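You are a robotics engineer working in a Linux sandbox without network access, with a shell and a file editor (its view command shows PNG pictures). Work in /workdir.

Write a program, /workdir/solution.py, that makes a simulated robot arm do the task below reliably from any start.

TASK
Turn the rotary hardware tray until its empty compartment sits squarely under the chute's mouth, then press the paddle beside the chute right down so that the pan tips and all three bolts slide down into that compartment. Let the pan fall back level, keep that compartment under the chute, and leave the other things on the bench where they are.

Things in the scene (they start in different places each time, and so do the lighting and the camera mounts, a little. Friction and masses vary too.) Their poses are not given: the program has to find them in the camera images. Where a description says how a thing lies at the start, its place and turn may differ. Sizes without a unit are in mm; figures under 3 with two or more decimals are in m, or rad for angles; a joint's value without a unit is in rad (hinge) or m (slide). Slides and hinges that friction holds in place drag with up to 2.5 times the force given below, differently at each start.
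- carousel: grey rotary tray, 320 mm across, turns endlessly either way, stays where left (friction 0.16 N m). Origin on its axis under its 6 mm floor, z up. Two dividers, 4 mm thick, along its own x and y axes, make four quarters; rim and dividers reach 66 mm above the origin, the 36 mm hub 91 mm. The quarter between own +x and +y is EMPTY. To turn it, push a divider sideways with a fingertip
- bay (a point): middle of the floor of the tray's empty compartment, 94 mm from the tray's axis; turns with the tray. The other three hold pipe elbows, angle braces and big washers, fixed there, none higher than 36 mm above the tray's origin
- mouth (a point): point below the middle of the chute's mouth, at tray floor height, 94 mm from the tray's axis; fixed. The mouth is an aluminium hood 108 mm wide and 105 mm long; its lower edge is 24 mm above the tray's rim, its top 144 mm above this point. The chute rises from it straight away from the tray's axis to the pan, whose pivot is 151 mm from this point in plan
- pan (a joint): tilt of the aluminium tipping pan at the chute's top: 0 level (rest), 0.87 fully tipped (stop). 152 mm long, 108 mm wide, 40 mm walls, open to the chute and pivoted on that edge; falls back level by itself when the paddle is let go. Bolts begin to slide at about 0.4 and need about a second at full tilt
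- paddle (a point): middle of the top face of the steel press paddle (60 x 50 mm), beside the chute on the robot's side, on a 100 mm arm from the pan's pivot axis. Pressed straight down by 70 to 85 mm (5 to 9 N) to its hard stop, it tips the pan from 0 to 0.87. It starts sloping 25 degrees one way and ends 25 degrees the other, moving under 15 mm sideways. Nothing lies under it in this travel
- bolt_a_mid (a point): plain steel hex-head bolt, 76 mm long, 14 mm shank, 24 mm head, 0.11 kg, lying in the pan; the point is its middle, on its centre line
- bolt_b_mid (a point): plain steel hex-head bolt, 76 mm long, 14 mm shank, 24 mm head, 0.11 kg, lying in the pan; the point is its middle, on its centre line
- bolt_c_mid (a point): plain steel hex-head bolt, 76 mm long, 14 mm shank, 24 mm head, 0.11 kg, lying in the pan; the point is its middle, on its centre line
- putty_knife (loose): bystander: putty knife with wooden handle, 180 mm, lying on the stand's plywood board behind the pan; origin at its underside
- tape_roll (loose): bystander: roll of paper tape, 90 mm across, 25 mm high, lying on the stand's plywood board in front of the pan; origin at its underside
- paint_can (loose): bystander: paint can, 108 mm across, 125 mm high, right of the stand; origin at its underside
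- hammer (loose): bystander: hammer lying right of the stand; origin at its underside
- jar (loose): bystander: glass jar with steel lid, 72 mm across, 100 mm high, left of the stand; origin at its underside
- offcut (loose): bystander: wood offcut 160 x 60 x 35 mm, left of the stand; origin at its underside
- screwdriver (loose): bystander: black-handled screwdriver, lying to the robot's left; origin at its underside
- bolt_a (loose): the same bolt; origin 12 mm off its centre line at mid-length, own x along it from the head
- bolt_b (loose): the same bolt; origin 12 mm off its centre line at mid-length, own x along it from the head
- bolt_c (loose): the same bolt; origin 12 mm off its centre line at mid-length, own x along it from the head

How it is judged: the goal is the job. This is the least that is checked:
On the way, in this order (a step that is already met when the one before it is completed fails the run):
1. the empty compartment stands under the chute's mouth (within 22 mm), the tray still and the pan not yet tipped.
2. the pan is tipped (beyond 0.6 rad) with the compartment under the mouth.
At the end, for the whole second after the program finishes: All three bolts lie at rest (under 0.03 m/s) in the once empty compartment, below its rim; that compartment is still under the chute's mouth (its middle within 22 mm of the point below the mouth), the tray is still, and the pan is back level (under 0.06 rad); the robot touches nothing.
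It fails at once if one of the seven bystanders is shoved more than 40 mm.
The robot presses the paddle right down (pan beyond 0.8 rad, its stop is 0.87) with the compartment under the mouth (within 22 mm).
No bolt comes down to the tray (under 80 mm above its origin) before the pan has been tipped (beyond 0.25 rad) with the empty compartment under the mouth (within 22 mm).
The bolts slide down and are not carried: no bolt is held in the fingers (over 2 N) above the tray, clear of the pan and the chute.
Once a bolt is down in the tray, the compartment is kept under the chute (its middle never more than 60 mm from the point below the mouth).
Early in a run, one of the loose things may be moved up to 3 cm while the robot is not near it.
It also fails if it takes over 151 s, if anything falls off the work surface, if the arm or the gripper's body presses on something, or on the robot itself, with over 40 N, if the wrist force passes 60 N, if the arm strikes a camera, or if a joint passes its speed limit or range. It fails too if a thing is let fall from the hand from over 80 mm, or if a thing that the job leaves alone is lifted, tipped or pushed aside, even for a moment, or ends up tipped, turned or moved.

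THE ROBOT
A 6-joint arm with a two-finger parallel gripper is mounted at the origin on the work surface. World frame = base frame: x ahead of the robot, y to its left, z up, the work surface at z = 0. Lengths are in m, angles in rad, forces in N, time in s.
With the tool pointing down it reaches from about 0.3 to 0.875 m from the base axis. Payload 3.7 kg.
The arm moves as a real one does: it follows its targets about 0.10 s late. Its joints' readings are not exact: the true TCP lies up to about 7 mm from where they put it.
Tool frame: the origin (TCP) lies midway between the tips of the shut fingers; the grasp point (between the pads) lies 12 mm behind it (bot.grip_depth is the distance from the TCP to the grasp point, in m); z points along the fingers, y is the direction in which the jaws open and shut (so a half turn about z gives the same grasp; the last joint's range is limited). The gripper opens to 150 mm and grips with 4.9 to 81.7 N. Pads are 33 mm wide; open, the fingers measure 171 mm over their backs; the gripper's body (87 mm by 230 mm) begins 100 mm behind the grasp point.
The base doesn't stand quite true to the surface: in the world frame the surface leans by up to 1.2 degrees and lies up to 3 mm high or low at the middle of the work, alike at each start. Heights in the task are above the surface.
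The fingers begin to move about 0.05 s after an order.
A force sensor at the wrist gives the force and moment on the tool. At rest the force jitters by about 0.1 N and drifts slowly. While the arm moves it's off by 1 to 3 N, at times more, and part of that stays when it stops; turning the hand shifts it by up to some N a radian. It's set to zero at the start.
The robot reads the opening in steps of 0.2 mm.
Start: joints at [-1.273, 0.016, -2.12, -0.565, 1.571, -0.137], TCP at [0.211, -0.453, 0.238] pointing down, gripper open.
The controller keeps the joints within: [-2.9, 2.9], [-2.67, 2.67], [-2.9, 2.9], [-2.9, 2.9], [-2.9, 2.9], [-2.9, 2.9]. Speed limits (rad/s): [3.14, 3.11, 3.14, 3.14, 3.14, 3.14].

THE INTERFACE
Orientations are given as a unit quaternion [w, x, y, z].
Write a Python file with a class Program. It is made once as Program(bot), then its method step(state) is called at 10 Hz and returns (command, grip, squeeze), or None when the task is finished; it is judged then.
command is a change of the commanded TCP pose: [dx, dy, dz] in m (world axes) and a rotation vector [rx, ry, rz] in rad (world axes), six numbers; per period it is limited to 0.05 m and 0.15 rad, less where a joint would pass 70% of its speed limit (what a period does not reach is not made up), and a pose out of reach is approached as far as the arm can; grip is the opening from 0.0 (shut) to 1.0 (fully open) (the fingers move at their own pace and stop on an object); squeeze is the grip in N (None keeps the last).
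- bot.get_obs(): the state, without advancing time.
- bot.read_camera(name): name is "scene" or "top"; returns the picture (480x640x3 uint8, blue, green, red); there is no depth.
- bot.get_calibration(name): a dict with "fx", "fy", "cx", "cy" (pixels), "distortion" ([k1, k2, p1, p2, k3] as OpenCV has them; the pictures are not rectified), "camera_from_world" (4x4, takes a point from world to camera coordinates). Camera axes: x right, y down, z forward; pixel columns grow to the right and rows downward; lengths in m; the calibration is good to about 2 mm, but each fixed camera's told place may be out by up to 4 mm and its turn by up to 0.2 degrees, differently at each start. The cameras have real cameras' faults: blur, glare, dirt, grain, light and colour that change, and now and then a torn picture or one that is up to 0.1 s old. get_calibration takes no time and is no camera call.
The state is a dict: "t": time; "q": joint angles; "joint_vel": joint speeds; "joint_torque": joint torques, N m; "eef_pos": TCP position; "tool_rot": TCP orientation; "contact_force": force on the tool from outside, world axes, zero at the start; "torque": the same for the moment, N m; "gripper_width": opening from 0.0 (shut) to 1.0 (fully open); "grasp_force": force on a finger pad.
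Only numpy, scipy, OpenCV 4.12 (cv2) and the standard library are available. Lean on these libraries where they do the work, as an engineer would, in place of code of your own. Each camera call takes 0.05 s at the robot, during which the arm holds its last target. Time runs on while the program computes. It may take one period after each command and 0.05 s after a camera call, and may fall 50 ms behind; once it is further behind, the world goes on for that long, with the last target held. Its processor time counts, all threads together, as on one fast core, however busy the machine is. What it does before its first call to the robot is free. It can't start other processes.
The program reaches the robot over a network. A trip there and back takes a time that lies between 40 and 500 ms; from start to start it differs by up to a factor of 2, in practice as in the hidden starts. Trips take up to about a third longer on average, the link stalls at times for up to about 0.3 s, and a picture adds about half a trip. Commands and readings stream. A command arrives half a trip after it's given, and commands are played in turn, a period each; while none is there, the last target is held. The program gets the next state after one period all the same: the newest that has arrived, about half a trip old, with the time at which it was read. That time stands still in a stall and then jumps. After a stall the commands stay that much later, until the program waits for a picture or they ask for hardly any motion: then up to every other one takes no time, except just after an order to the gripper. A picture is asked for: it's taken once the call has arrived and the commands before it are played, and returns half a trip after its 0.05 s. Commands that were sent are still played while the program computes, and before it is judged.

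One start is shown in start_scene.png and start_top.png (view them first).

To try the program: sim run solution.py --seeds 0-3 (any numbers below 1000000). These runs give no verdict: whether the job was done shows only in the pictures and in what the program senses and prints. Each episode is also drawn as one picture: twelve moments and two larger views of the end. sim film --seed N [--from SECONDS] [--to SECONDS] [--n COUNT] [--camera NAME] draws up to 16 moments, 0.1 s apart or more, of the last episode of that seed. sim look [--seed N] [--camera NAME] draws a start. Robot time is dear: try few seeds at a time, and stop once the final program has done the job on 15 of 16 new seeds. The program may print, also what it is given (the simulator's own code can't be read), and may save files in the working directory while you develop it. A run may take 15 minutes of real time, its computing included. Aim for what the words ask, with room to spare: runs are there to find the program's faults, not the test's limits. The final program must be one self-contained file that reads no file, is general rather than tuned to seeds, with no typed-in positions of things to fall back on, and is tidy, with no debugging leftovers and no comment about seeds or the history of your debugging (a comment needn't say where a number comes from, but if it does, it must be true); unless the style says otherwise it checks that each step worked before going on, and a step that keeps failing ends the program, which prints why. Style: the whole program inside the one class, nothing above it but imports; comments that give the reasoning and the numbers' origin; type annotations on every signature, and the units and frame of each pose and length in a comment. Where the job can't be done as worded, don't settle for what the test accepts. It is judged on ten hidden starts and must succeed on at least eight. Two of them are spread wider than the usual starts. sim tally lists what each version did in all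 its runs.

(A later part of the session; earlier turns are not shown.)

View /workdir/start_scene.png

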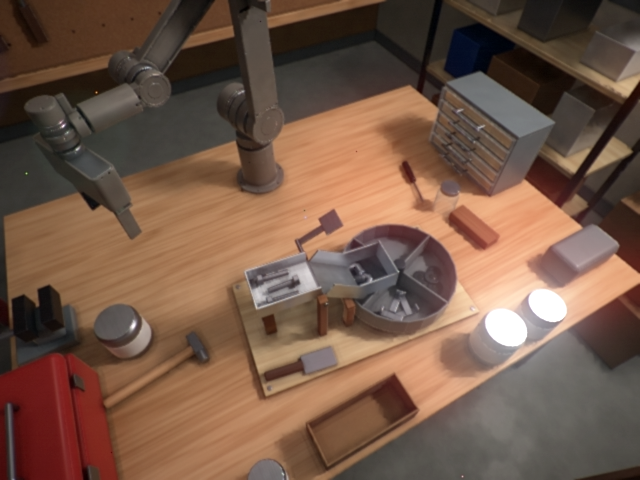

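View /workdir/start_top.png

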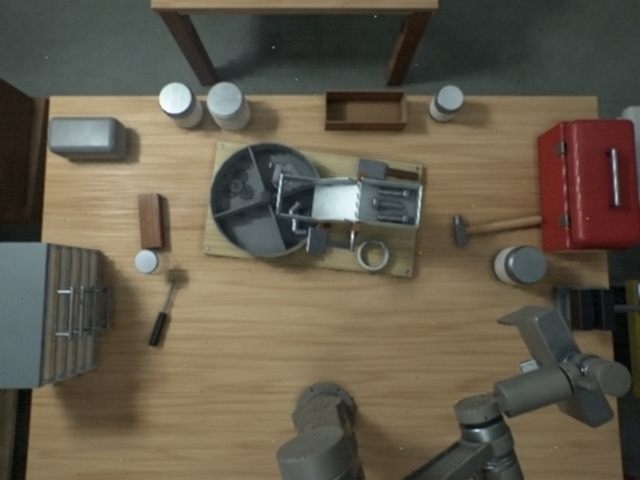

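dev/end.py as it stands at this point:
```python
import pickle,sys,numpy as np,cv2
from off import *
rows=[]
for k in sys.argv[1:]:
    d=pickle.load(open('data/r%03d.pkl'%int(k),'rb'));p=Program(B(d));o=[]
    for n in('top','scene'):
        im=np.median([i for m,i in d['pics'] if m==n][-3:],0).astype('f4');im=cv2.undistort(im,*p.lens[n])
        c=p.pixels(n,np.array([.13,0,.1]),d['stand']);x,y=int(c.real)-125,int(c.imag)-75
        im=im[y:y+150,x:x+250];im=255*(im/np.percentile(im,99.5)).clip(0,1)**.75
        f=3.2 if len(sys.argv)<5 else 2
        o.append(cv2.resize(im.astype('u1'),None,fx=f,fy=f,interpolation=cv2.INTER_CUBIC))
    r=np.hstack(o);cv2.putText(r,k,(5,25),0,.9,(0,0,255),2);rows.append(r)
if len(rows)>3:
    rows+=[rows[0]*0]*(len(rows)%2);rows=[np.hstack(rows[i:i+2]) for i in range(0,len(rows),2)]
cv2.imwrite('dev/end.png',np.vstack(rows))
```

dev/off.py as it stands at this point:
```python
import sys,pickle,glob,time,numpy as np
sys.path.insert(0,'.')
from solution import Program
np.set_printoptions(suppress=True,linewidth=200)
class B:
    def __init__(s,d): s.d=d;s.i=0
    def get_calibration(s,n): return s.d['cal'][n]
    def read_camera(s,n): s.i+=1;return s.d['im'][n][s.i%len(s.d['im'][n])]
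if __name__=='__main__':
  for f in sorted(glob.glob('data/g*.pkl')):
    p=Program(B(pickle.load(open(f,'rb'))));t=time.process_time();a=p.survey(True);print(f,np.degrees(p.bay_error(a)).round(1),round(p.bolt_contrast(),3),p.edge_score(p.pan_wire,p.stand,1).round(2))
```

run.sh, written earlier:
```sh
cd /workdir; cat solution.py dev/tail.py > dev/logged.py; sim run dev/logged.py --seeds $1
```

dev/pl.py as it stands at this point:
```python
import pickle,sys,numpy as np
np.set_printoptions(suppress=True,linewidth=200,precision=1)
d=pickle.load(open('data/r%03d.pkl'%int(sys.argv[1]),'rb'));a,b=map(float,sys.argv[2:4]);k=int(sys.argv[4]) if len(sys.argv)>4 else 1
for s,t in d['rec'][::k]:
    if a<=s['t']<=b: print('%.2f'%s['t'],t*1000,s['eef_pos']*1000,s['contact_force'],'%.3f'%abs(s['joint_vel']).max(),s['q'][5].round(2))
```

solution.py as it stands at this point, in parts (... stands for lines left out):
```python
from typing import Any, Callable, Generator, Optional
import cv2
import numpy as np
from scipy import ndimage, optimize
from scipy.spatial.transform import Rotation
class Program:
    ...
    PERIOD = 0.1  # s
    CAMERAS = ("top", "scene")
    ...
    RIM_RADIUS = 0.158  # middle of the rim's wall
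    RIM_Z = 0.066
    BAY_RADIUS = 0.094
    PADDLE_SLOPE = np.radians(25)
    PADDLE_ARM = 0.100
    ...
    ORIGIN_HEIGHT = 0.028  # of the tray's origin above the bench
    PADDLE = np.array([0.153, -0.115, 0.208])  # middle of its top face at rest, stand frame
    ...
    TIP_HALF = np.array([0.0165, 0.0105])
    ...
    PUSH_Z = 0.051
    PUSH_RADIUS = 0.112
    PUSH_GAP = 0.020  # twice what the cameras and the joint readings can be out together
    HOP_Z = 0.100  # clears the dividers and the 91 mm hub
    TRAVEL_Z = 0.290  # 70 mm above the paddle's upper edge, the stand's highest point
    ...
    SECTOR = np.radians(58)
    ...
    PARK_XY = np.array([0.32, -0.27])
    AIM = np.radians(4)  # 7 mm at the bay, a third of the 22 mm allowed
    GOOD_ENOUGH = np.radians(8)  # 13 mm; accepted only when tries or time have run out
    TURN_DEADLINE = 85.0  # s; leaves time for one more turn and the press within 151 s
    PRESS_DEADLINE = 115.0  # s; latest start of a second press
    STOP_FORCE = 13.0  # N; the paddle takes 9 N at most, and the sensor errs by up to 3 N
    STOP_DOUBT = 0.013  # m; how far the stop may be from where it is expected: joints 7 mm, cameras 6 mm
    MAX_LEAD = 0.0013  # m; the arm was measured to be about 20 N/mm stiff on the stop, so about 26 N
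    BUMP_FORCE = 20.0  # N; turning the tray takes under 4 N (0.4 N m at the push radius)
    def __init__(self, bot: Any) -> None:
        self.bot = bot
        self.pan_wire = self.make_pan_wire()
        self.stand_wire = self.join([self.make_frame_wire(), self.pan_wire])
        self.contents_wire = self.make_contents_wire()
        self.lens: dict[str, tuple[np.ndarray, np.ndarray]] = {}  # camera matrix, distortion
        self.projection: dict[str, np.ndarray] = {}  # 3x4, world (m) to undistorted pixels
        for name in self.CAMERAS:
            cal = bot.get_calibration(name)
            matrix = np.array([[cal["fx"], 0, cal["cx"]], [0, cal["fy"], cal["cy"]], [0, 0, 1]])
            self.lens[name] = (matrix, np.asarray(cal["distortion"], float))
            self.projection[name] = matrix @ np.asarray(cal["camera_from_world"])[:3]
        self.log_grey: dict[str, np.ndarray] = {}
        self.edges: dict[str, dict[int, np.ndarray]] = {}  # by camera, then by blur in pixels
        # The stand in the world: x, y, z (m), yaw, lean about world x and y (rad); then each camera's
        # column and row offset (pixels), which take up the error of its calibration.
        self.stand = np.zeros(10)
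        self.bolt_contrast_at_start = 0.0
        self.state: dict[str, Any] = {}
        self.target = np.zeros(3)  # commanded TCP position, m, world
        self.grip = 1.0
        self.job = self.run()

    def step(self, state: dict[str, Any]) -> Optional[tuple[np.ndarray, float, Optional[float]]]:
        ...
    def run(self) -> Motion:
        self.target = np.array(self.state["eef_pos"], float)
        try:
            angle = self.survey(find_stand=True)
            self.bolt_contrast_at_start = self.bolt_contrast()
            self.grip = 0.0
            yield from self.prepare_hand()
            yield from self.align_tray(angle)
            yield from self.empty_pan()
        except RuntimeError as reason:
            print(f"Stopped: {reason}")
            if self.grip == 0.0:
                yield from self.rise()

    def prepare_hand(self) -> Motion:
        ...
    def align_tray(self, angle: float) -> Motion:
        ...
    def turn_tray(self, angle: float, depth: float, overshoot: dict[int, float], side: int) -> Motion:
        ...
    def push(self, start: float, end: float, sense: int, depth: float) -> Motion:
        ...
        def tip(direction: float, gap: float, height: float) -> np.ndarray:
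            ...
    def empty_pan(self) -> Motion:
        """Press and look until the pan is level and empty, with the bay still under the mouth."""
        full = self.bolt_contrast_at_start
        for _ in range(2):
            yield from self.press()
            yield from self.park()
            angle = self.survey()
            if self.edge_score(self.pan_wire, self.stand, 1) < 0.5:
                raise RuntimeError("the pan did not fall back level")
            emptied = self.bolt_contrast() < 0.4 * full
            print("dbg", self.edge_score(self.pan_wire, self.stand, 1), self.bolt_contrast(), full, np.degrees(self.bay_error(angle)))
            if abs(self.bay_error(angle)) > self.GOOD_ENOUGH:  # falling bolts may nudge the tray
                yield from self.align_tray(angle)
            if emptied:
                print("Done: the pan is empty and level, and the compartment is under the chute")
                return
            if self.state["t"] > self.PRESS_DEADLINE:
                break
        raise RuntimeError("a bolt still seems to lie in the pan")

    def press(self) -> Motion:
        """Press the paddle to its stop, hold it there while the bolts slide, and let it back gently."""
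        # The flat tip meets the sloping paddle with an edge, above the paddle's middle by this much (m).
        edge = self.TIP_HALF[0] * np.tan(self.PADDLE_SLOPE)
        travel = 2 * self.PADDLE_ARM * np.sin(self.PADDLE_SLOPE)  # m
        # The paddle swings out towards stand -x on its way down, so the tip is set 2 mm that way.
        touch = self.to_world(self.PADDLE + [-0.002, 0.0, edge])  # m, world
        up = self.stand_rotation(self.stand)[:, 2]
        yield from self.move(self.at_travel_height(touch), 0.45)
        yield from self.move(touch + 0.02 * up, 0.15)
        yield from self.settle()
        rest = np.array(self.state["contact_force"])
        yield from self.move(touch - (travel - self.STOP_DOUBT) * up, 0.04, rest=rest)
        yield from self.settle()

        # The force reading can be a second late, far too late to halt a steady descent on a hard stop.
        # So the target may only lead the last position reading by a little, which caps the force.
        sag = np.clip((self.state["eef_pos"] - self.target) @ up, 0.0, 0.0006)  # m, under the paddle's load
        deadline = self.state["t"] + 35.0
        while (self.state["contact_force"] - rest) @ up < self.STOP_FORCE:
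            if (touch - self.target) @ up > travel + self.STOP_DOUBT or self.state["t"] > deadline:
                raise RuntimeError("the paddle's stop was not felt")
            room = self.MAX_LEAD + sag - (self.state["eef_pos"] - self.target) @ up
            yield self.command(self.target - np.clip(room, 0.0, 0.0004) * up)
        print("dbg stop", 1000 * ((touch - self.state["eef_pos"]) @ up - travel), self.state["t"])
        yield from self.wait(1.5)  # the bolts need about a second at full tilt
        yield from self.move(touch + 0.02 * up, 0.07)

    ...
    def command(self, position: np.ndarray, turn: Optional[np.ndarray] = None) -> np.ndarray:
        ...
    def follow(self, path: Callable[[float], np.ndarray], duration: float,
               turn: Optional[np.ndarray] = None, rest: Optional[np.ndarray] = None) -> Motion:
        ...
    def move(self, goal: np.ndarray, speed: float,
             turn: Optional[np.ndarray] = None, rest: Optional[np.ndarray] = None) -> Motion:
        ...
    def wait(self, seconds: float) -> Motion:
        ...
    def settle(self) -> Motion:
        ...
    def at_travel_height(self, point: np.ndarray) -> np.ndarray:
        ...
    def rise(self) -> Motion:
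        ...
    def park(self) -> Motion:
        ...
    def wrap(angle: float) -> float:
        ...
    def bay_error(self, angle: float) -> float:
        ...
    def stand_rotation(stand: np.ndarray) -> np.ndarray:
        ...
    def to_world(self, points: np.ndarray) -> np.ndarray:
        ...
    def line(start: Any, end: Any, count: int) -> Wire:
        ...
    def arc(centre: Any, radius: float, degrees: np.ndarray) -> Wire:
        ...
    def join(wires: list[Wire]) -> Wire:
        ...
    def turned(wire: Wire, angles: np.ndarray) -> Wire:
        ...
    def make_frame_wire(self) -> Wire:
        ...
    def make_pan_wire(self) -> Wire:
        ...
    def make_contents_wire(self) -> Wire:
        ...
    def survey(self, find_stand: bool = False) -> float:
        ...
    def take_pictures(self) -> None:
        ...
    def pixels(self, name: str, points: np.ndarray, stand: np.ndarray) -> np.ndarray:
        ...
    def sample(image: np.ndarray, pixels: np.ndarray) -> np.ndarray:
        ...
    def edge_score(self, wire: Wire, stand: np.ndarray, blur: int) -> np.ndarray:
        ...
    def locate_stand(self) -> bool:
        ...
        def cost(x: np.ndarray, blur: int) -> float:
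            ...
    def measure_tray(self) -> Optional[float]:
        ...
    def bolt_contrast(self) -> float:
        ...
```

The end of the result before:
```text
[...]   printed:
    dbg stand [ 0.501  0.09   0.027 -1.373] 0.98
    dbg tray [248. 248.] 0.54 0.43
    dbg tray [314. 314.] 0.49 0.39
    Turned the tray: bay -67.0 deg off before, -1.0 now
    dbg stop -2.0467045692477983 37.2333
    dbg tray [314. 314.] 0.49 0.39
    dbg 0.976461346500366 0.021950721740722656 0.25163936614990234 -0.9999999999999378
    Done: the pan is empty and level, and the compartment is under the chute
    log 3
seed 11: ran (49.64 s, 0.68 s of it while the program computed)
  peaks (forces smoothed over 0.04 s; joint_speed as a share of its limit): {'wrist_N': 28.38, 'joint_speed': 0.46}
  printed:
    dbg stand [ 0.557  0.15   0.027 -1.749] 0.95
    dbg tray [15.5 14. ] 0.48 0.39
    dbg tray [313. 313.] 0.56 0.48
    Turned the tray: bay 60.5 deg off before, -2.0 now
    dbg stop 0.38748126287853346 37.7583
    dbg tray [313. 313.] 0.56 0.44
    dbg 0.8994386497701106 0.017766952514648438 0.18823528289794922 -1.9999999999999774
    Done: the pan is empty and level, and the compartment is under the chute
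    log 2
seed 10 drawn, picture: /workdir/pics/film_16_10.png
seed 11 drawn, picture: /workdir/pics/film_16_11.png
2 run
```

```bash
cd /workdir; python3 dev/end.py 1 2 3; python3 dev/pl.py 3 27 40 3; sim film --seed 10 --from 9 --to 17 --n 6 --camera scene
```

View /workdir/dev/end.png

```text
27.31 [420.7 -82.1 245.7] [421.6 -82.6 262.4] [0.3 0.1 0.2] 0.034 1.02
27.63 [420.6 -82.  235.7] [421.  -82.4 257.5] [-0.  -0.2  0.3] 0.062 1.02
27.93 [420.4 -81.9 224.3] [420.8 -82.3 250.9] [ 0.1  0.  -0.5] 0.102 1.02
28.14 [420.3 -81.8 212.3] [420.8 -82.2 244.7] [ 0.2 -0.6  0.1] 0.121 1.02
28.53 [420.1 -81.7 200.7] [421.8 -82.1 235.5] [-1.9  2.5  7.9] 0.136 1.02
28.80 [419.9 -81.6 190.1] [421.7 -81.8 225.3] [-0.4  3.1  6.8] 0.163 1.02
29.07 [419.8 -81.5 181.3] [421.5 -81.4 214.2] [-0.7  3.6  5.8] 0.169 1.02
29.39 [419.7 -81.4 174.8] [420.9 -81.4 201.4] [0.8 2.8 3.4] 0.161 1.02
29.71 [419.7 -81.4 171.3] [420.  -81.6 189.5] [-0.5  0.1  2.1] 0.140 1.02
29.98 [419.7 -81.4 170.6] [419.9 -81.7 181.6] [-0.4 -1.1  2.9] 0.117 1.02
30.34 [419.7 -81.4 170.6] [419.8 -82.1 174.4] [ 0.9 -2.8  2. ] 0.068 1.02
30.56 [419.7 -81.4 170.6] [419.7 -81.8 171.8] [ 0.8 -2.4  2.3] 0.035 1.02
30.88 [419.7 -81.4 169.4] [419.7 -81.7 170.8] [ 0.2 -2.5  2.4] 0.004 1.02
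31.18 [419.7 -81.4 169. ] [419.7 -81.7 170.8] [ 0.2 -2.6  2.5] 0.003 1.02
31.54 [419.6 -81.4 168.3] [419.7 -81.7 170. ] [ 0.  -2.8  2.6] 0.017 1.02
31.82 [419.6 -81.4 167.5] [419.7 -81.6 169.2] [ 0.2 -2.3  2.2] 0.003 1.02
32.08 [419.6 -81.4 167.4] [419.7 -81.6 169.2] [ 0.2 -2.3  2.5] 0.016 1.02
32.31 [419.6 -81.4 166.5] [419.7 -81.6 168.3] [ 0.4 -2.5  2.4] 0.013 1.02
32.68 [419.6 -81.4 165.9] [419.7 -81.5 167.7] [ 0.2 -2.5  2.3] 0.002 1.02
32.98 [419.6 -81.4 165.6] [419.7 -81.5 167.3] [-0.1 -3.1  2.8] 0.020 1.02
33.30 [419.6 -81.3 164.7] [419.7 -81.4 166.5] [-0.1 -1.9  2.3] 0.013 1.02
33.62 [419.6 -81.3 164.3] [419.7 -81.4 166.1] [-0.1 -1.9  2.3] 0.004 1.02
33.83 [419.6 -81.3 163.9] [419.7 -81.5 165.6] [ 0.1 -2.   2.2] 0.016 1.02
34.20 [419.6 -81.3 162.8] [419.6 -81.4 164.6] [ 0.2 -0.9  2.1] 0.005 1.02
34.54 [419.6 -81.3 162.5] [419.6 -81.4 164.3] [-0.  -1.1  2.2] 0.003 1.02
34.69 [419.6 -81.3 162.3] [419.6 -81.4 164.1] [-0.  -1.4  1.9] 0.015 1.02
35.12 [419.5 -81.3 161.2] [419.6 -81.4 162.9] [-0.2 -1.   2.1] 0.009 1.02
35.41 [419.5 -81.3 161. ] [419.6 -81.4 162.7] [ 0.1 -0.9  2. ] 0.004 1.02
35.69 [419.5 -81.3 160.3] [419.6 -81.5 162.1] [ 0.1 -1.   2.2] 0.016 1.02
35.99 [419.5 -81.3 159.4] [419.6 -81.4 161.2] [ 0.2 -0.9  2.2] 0.004 1.02
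36.27 [419.5 -81.3 159.3] [419.6 -81.5 161.1] [-0.1 -0.9  2.1] 0.012 1.02
36.59 [419.5 -81.3 158.6] [419.6 -81.5 160.4] [ 0.  -1.1  2.1] 0.017 1.02
36.94 [419.5 -81.3 158.1] [419.7 -81.5 159.8] [-2.3  0.1  6. ] 0.006 1.02
37.23 [419.5 -81.3 157.9] [419.8 -81.6 159.6] [-7.6  2.2 13.2] 0.011 1.02
37.48 [419.5 -81.3 157.9] [419.9 -81.6 159.4] [-14.9   5.2  23.4] 0.009 1.02
37.75 [419.5 -81.3 157.9] [419.9 -81.6 159.4] [-15.6   5.7  23.7] 0.002 1.02
38.14 [419.5 -81.3 157.9] [420.  -81.6 159.4] [-16.8   6.1  25.4] 0.003 1.02
38.36 [419.5 -81.3 157.9] [420.  -81.6 159.4] [-16.6   6.2  25.2] 0.003 1.02
38.72 [419.5 -81.3 157.9] [420.  -81.6 159.4] [-16.8   6.1  25.3] 0.002 1.02
39.03 [419.6 -81.3 161.9] [420.  -81.6 159.3] [-16.7   6.2  25. ] 0.004 1.02
39.33 [419.7 -81.4 173.2] [420.  -81.6 159.4] [-16.5   5.9  25.3] 0.003 1.02
39.60 [419.9 -81.6 190.1] [419.8 -81.6 159.5] [-10.1   3.6  17.9] 0.052 1.02
39.81 [420.2 -81.7 210. ] [418.6 -81.  161.7] [ 0.3  0.3 -0.2] 0.151 1.02
picture: /workdir/pics/part_1_10.png
```

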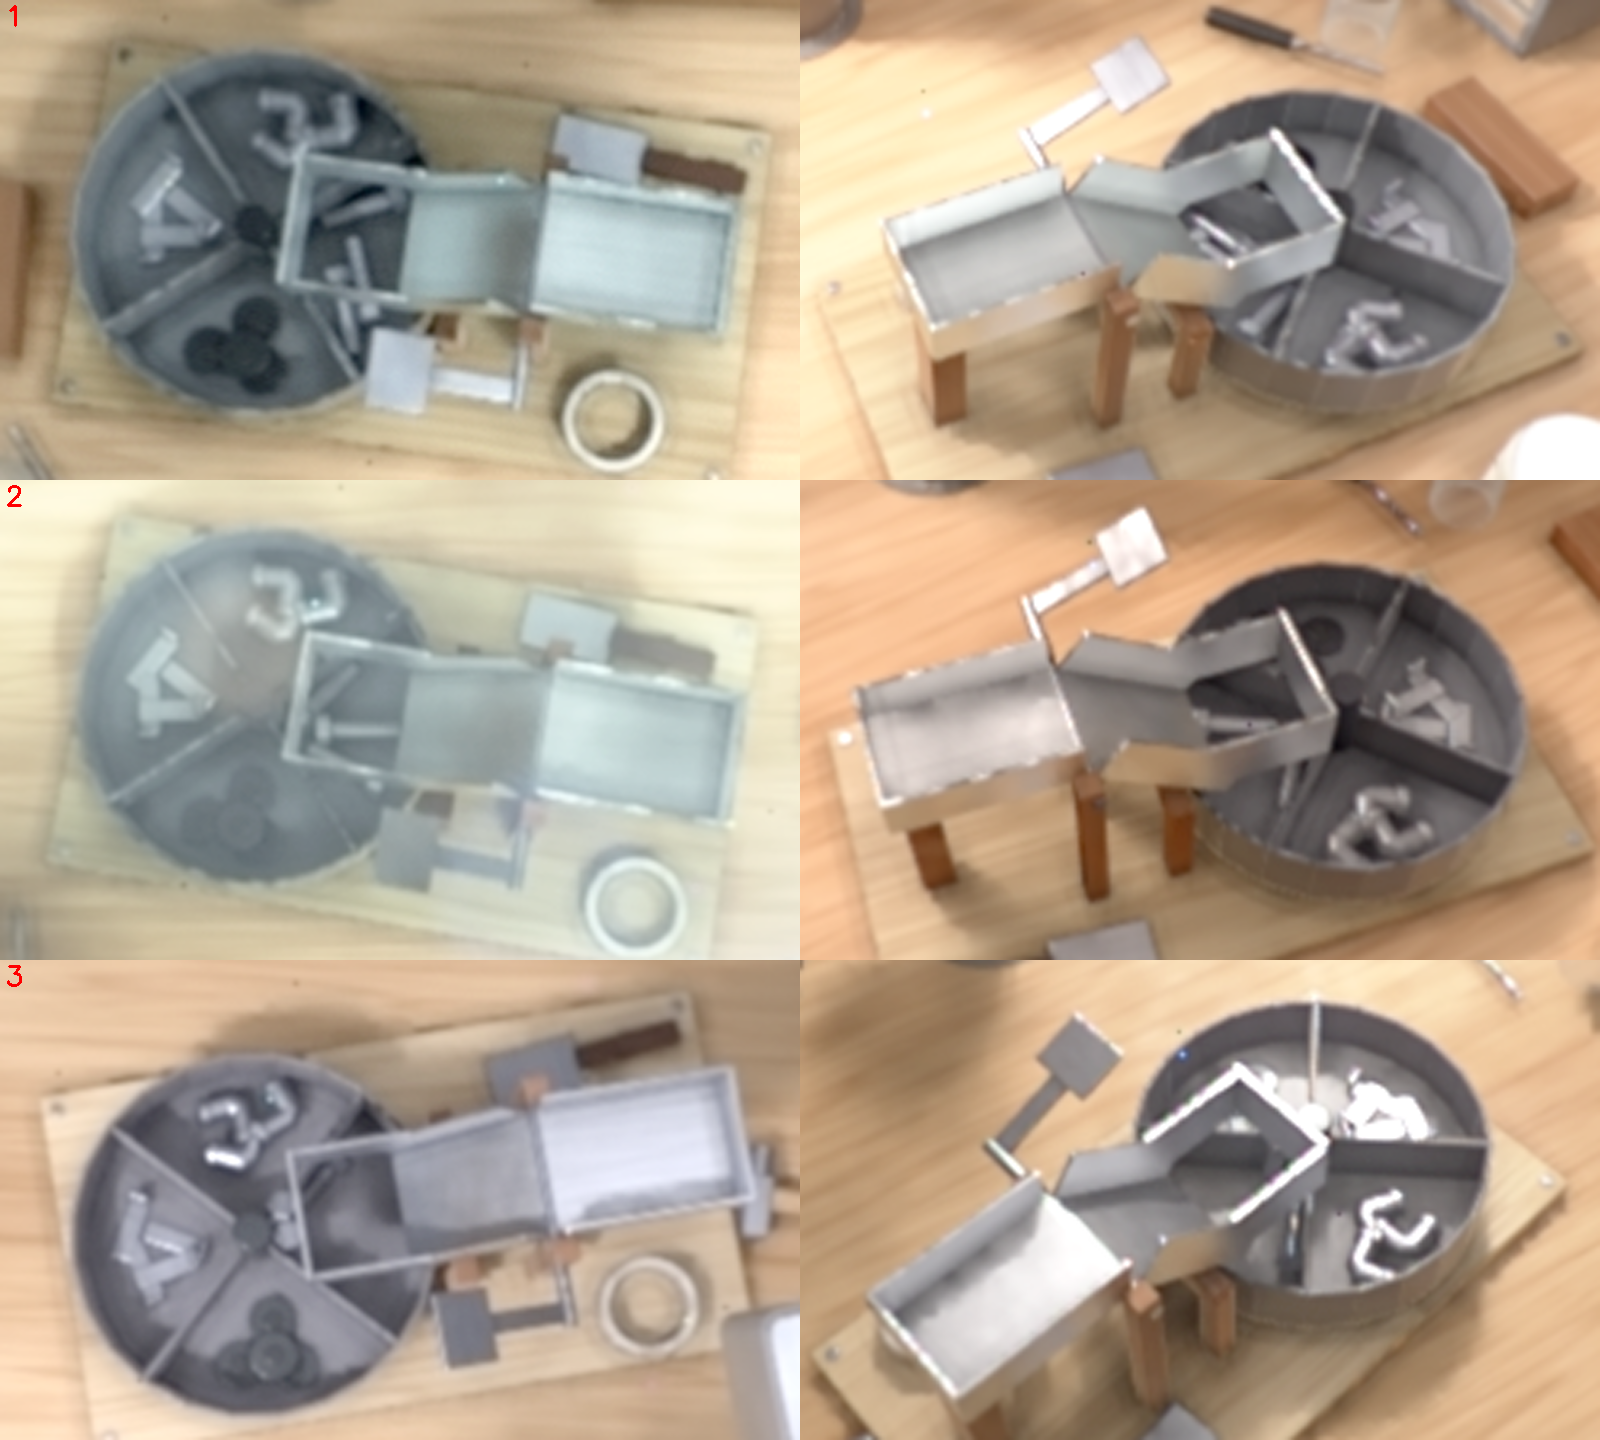

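```bash
cd /workdir; cat > dev/zoom.py <<'E'
import pickle,sys,numpy as np,cv2
from off import *
rows=[]
for k in sys.argv[1:]:
    d=pickle.load(open('data/r%03d.pkl'%int(k),'rb'));p=Program(B(d));o=[]
    for n in('top','scene'):
        im=np.mean([i for m,i in d['pics'] if m==n][-3:],0).astype('f4');im=cv2.undistort(im,*p.lens[n])
        c=p.pixels(n,np.array([.075,0,.07]),d['stand']);x,y=int(c.real)-48,int(c.imag)-48
        im=im[y:y+96,x:x+96];lo=im.min()*.8;im=255*((im-lo)/(np.percentile(im,99)-lo)).clip(0,1)**.65
        f=8 if len(sys.argv)<4 else 4.2
        o.append(cv2.resize(im.astype('u1'),None,fx=f,fy=f,interpolation=cv2.INTER_CUBIC))
    r=np.hstack(o);cv2.putText(r,k,(5,25),0,.9,(0,0,255),2);rows.append(r)
if len(rows)>2:
    rows+=[rows[0]*0]*(len(rows)%2);rows=[np.hstack(rows[i:i+2]) for i in range(0,len(rows),2)]
cv2.imwrite('dev/zoom.png',np.vstack(rows))
E
python3 dev/zoom.py 3; sim film --seed 10 --from 28.6 --to 30.1 --n 16 --camera top
```

View /workdir/dev/zoom.png

View /workdir/pics/film_16_10.png

```text
picture: /workdir/pics/part_2_10.png
```

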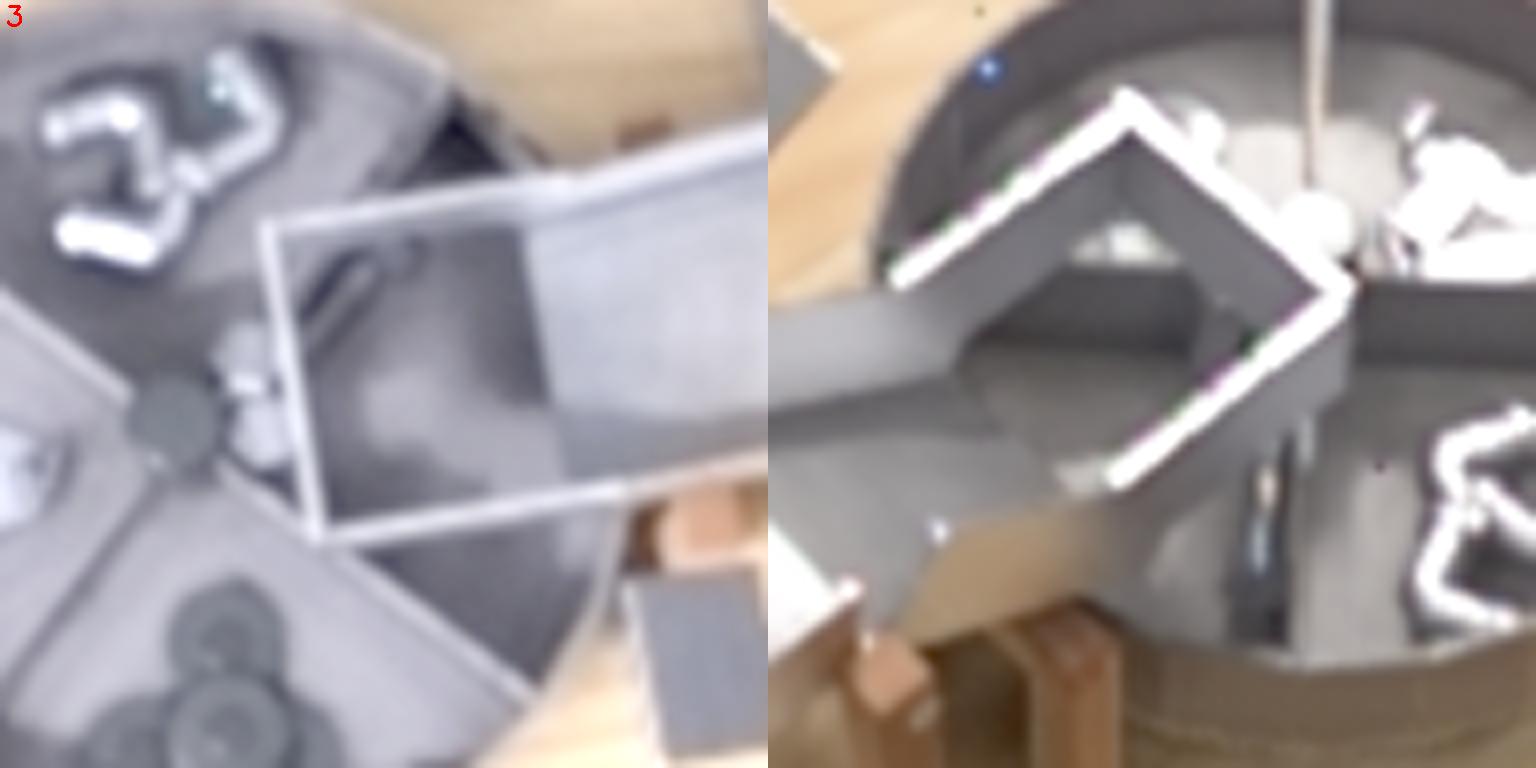

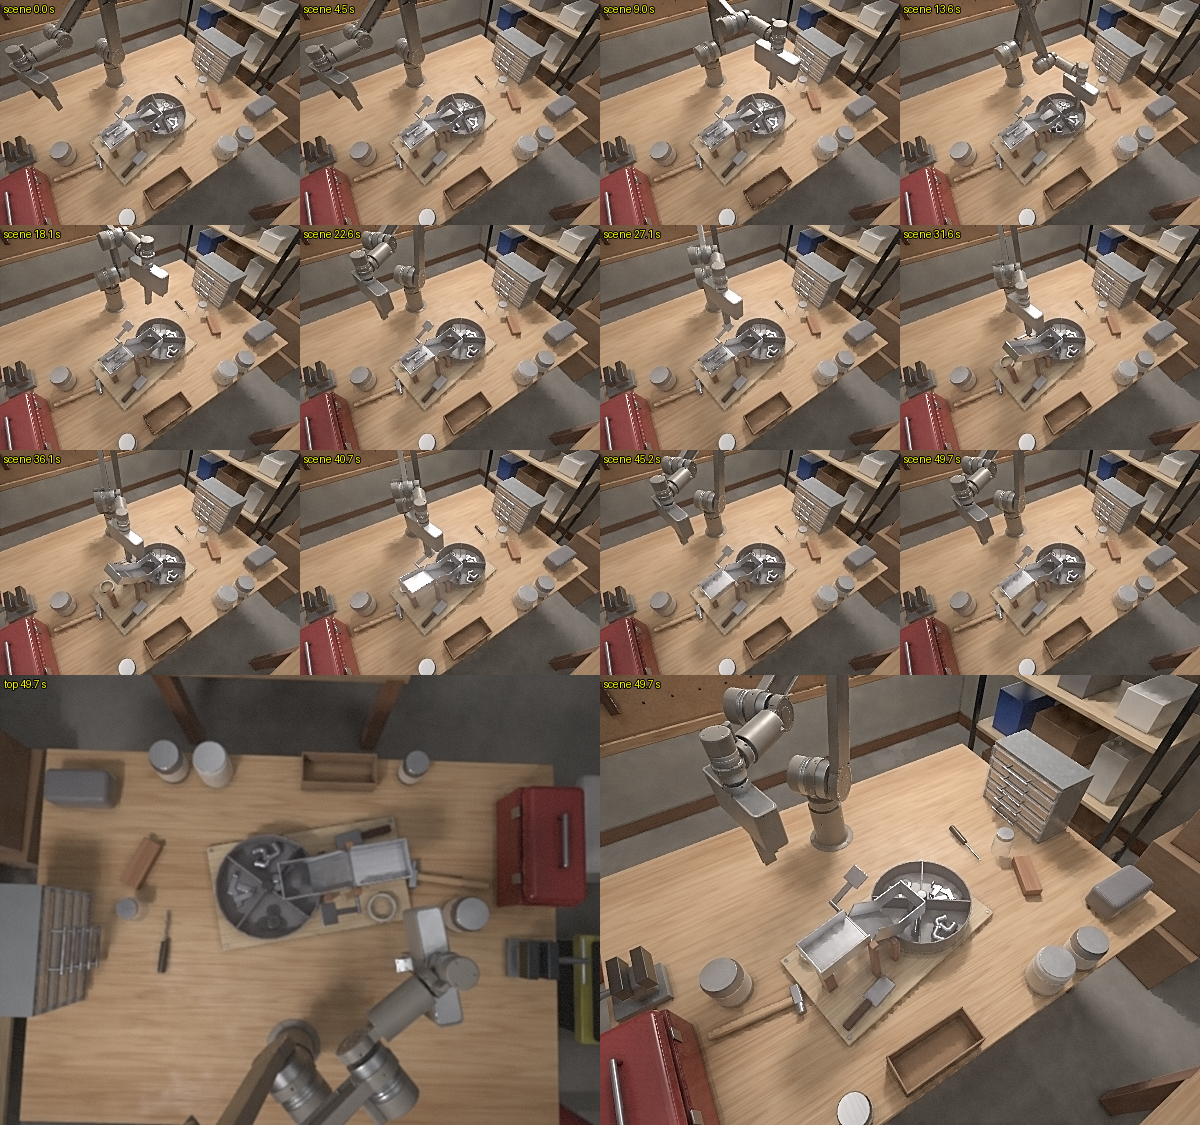

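```bash
cd /workdir; python3 - <<'E'
s=open('solution.py').read()
s=s.replace('''        yield from self.move(touch - (travel - self.STOP_DOUBT) * up, 0.04, rest=rest)
''','''        # Quickly at first, to a tilt of about 0.2 rad. Then slowly, so that each bolt leaves as soon as it
        # can and arrives with little speed: fast ones can end up on end in the corner by the hub.
        yield from self.move(touch - 0.018 * up, 0.04, rest=rest)
        yield from self.move(touch - (travel - self.STOP_DOUBT) * up, 0.008, rest=rest)
''')
s=s.replace("        full = self.bolt_contrast_at_start\n","").replace("            self.bolt_contrast_at_start = self.bolt_contrast()\n","").replace("        self.bolt_contrast_at_start = 0.0\n","")
s=s.replace("< 0.4 * full","< 0.07  # measured: 0.02 for a bare pan, 0.19 or more with bolts").replace(" full, np.deg"," np.deg")
open('solution.py','w').write(s)
E
sh dev/run.sh 10; sh dev/run.sh 0; sh dev/run.sh 1;sh dev/run.sh 5; python3 dev/zoom.py 4 5 6 7; python3 dev/pl.py 4 27 42 3
```

View /workdir/dev/zoom.png

```text
seed 10: ran (57.26 s, 0.7 s of it while the program computed)
  peaks (forces smoothed over 0.04 s; joint_speed as a share of its limit): {'wrist_N': 35.35, 'joint_speed': 0.4}
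  printed:
    dbg stand [ 0.501  0.09   0.027 -1.373] 0.98
    dbg tray [248. 248.] 0.54 0.43
    dbg tray [314. 314.] 0.49 0.39
    Turned the tray: bay -67.0 deg off before, -1.0 now
    dbg stop -2.0659821389387156 44.1917
    dbg tray [314. 314.] 0.5 0.33
    dbg 0.9764081081624798 0.023166179656982422 -0.9999999999999378
    Done: the pan is empty and level, and the compartment is under the chute
    log 4
seed 10 drawn, picture: /workdir/pics/film_17_10.png
1 run
seed 0: ran (55.71 s, 0.78 s of it while the program computed)
  peaks (forces smoothed over 0.04 s; joint_speed as a share of its limit): {'wrist_N': 33.25, 'joint_speed': 0.37}
  printed:
    dbg stand [ 0.537  0.165  0.03  -1.385] 0.97
    dbg tray [236.  235.5] 0.44 0.31
    dbg tray [314. 314.] 0.44 0.34
    Turned the tray: bay -79.0 deg off before, -1.0 now
    dbg stop 2.8486132060615565 44.3167
    dbg tray [314. 314.] 0.43 0.35
    dbg 0.9296259960595536 0.02128314971923828 -0.9999999999999378
    Done: the pan is empty and level, and the compartment is under the chute
    log 5
seed 0 drawn, picture: /workdir/pics/film_18_0.png
1 run
seed 1: ran (54.25 s, 0.63 s of it while the program computed)
  peaks (forces smoothed over 0.04 s; joint_speed as a share of its limit): {'wrist_N': 29.58, 'joint_speed': 0.37}
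  printed:
    dbg stand [ 0.508  0.214  0.025 -1.344] 1.01
    dbg tray [229.5 230. ] 0.5 0.37
    dbg tray [311.5 313.5] 0.45 0.4
    Turned the tray: bay -85.5 deg off before, -3.5 now
    dbg stop -2.0228982571993543 42.9083
    dbg tray [311.5 313.5] 0.45 0.42
    dbg 0.9831261884932119 0.009639739990234375 -3.499999999999986
    Done: the pan is empty and level, and the compartment is under the chute
    log 6
seed 1 drawn, picture: /workdir/pics/film_19_1.png
1 run
seed 5: ran (61.99 s, 0.8 s of it while the program computed)
  peaks (forces smoothed over 0.04 s; joint_speed as a share of its limit): {'wrist_N': 32.97, 'joint_speed': 0.37}
  printed:
    dbg stand [ 0.53   0.129  0.027 -1.405] 0.97
    dbg tray [213.5 214. ] 0.49 0.35
    dbg tray [315.5 315.5] 0.49 0.4
    Turned the tray: bay -101.5 deg off before, 0.5 now
    dbg stop -1.3772425208143506 48.5583
    dbg tray [315.5 315.5] 0.49 0.42
    dbg 0.952072895886562 0.01641845703125 0.5000000000000707
    Done: the pan is empty and level, and the compartment is under the chute
    log 7
seed 5 drawn, picture: /workdir/pics/film_20_5.png
1 run
27.31 [420.6 -82.  233.6] [421.5 -82.5 260.7] [0.6 0.3 0.4] 0.074 1.02
27.63 [420.4 -81.9 225.7] [420.9 -82.3 251.5] [-0.1 -0.3  0.5] 0.125 1.02
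27.93 [420.4 -81.9 224.1] [420.9 -82.3 240.6] [-3.1  1.9  6.7] 0.167 1.02
28.14 [420.4 -81.9 223.9] [421.6 -82.  233.7] [-0.9  2.   7.2] 0.132 1.02
28.53 [420.4 -81.9 223.5] [421.6 -81.7 226.4] [-1.4  3.2  7.4] 0.044 1.02
28.80 [420.4 -81.9 222.9] [421.5 -81.7 225.3] [-1.1  3.2  6.8] 0.005 1.02
29.07 [420.4 -81.9 222.1] [421.5 -81.7 225.1] [-1.3  3.4  6.7] 0.005 1.02
29.39 [420.4 -81.8 221.1] [421.5 -81.7 224.6] [-0.9  3.2  6.7] 0.009 1.02
29.71 [420.4 -81.8 219.9] [421.5 -81.7 223.9] [-1.   3.1  6.8] 0.006 1.02
29.98 [420.3 -81.8 218.6] [421.5 -81.7 223.2] [-1.   3.1  7. ] 0.013 1.02
30.34 [420.3 -81.8 217.1] [421.5 -81.7 222. ] [-0.5  3.2  6.5] 0.008 1.02
30.56 [420.3 -81.8 215.4] [421.5 -81.7 221.2] [-0.6  3.4  6.8] 0.015 1.02
30.88 [420.3 -81.8 213.6] [421.5 -81.6 219.7] [-0.7  3.3  6.8] 0.024 1.02
31.18 [420.2 -81.8 211.6] [421.4 -81.6 218.1] [-0.4  3.7  6.5] 0.021 1.02
31.54 [420.2 -81.7 209.5] [421.3 -81.6 215.9] [-0.1  2.7  5.3] 0.024 1.02
31.82 [420.2 -81.7 207.4] [420.7 -81.8 213.6] [1.7 1.5 2.4] 0.022 1.02
32.08 [420.2 -81.7 205.1] [420.1 -81.9 211.4] [ 0.3 -0.3  1.9] 0.033 1.02
32.31 [420.1 -81.7 202.8] [420.2 -81.9 209.9] [ 0.  -0.3  1.8] 0.028 1.02
32.68 [420.1 -81.7 200.5] [420.2 -81.6 207.2] [-0.9  1.3  2.3] 0.032 1.02
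32.98 [420.1 -81.6 198.1] [420.3 -81.7 205.1] [-0.6  1.   2.6] 0.034 1.02
33.30 [420.  -81.6 195.7] [420.2 -81.7 202.6] [-0.6  1.7  2.2] 0.034 1.02
33.62 [420.  -81.6 193.4] [420.2 -81.8 200.1] [-0.4  1.3  2.4] 0.033 1.02
33.83 [420.  -81.6 191. ] [420.1 -81.8 198.4] [0.  1.3 1.9] 0.033 1.02
34.20 [419.9 -81.6 188.7] [420.  -81.8 195.5] [-0.6  1.7  2.4] 0.032 1.02
34.54 [419.9 -81.5 186.5] [420.  -81.8 192.8] [-0.5  1.6  2.2] 0.034 1.02
34.69 [419.9 -81.5 184.4] [420.  -81.8 191.6] [-0.9  1.7  2.3] 0.033 1.02
35.12 [419.8 -81.5 182.4] [419.9 -81.7 188.4] [-1.5  1.9  2.5] 0.035 1.02
35.41 [419.8 -81.5 180.5] [419.9 -81.7 186.3] [-1.2  2.2  2.3] 0.031 1.02
35.69 [419.8 -81.5 178.7] [419.9 -81.8 184.3] [-1.1  1.6  2.4] 0.032 1.02
35.99 [419.8 -81.5 177. ] [419.9 -81.8 182.3] [-1.2  0.9  2.6] 0.030 1.02
36.27 [419.7 -81.4 175.6] [419.9 -81.9 180.6] [-1.4  0.   2.3] 0.029 1.02
36.59 [419.7 -81.4 174.3] [419.9 -82.  178.7] [-1.1 -1.7  2.4] 0.027 1.02
36.94 [419.7 -81.4 173.2] [419.9 -82.  176.9] [-0.6 -2.7  2.6] 0.028 1.02
37.23 [419.7 -81.4 172.2] [419.9 -81.8 175.5] [-0.  -2.3  2.6] 0.018 1.02
37.48 [419.7 -81.4 171.5] [419.9 -81.7 174.5] [ 0.7 -2.8  2.7] 0.018 1.02
37.75 [419.7 -81.4 171. ] [419.8 -81.7 173.4] [ 0.7 -2.2  2.2] 0.014 1.02
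38.14 [419.7 -81.4 170.7] [419.7 -81.6 172.2] [ 0.2 -2.5  2.6] 0.013 1.02
38.36 [419.7 -81.4 170.6] [419.7 -81.5 171.7] [ 0.4 -2.3  2.5] 0.010 1.02
38.72 [419.7 -81.4 169.4] [419.7 -81.5 171.1] [ 0.1 -2.5  2.3] 0.005 1.02
39.03 [419.6 -81.4 168.9] [419.7 -81.6 170.8] [ 0.1 -2.7  2.2] 0.004 1.02
39.33 [419.6 -81.4 168.2] [419.7 -81.6 170. ] [ 0.4 -2.5  2.3] 0.023 1.02
39.60 [419.6 -81.4 167.3] [419.7 -81.5 169.2] [ 0.3 -2.3  2.1] 0.007 1.02
39.81 [419.6 -81.4 167.2] [419.7 -81.5 169.1] [ 0.3 -2.4  2.4] 0.004 1.02
40.23 [419.6 -81.4 166. ] [419.7 -81.5 167.8] [ 0.5 -2.5  2.5] 0.014 1.02
40.44 [419.6 -81.4 165.6] [419.7 -81.5 167.5] [ 0.5 -2.7  2.4] 0.005 1.02
40.82 [419.6 -81.4 165.2] [419.7 -81.5 167. ] [-0.  -1.9  2.9] 0.018 1.02
41.12 [419.6 -81.3 164. ] [419.6 -81.3 165.8] [ 0.3 -1.7  2.3] 0.006 1.02
41.42 [419.6 -81.3 163.7] [419.6 -81.3 165.6] [-0.7 -0.7  2.2] 0.017 1.02
41.70 [419.6 -81.3 162.7] [419.7 -81.3 164.6] [-0.2 -1.2  2.1] 0.019 1.02
41.98 [419.6 -81.3 162.1] [419.7 -81.4 164. ] [-0.  -1.   1.9] 0.004 1.02
```

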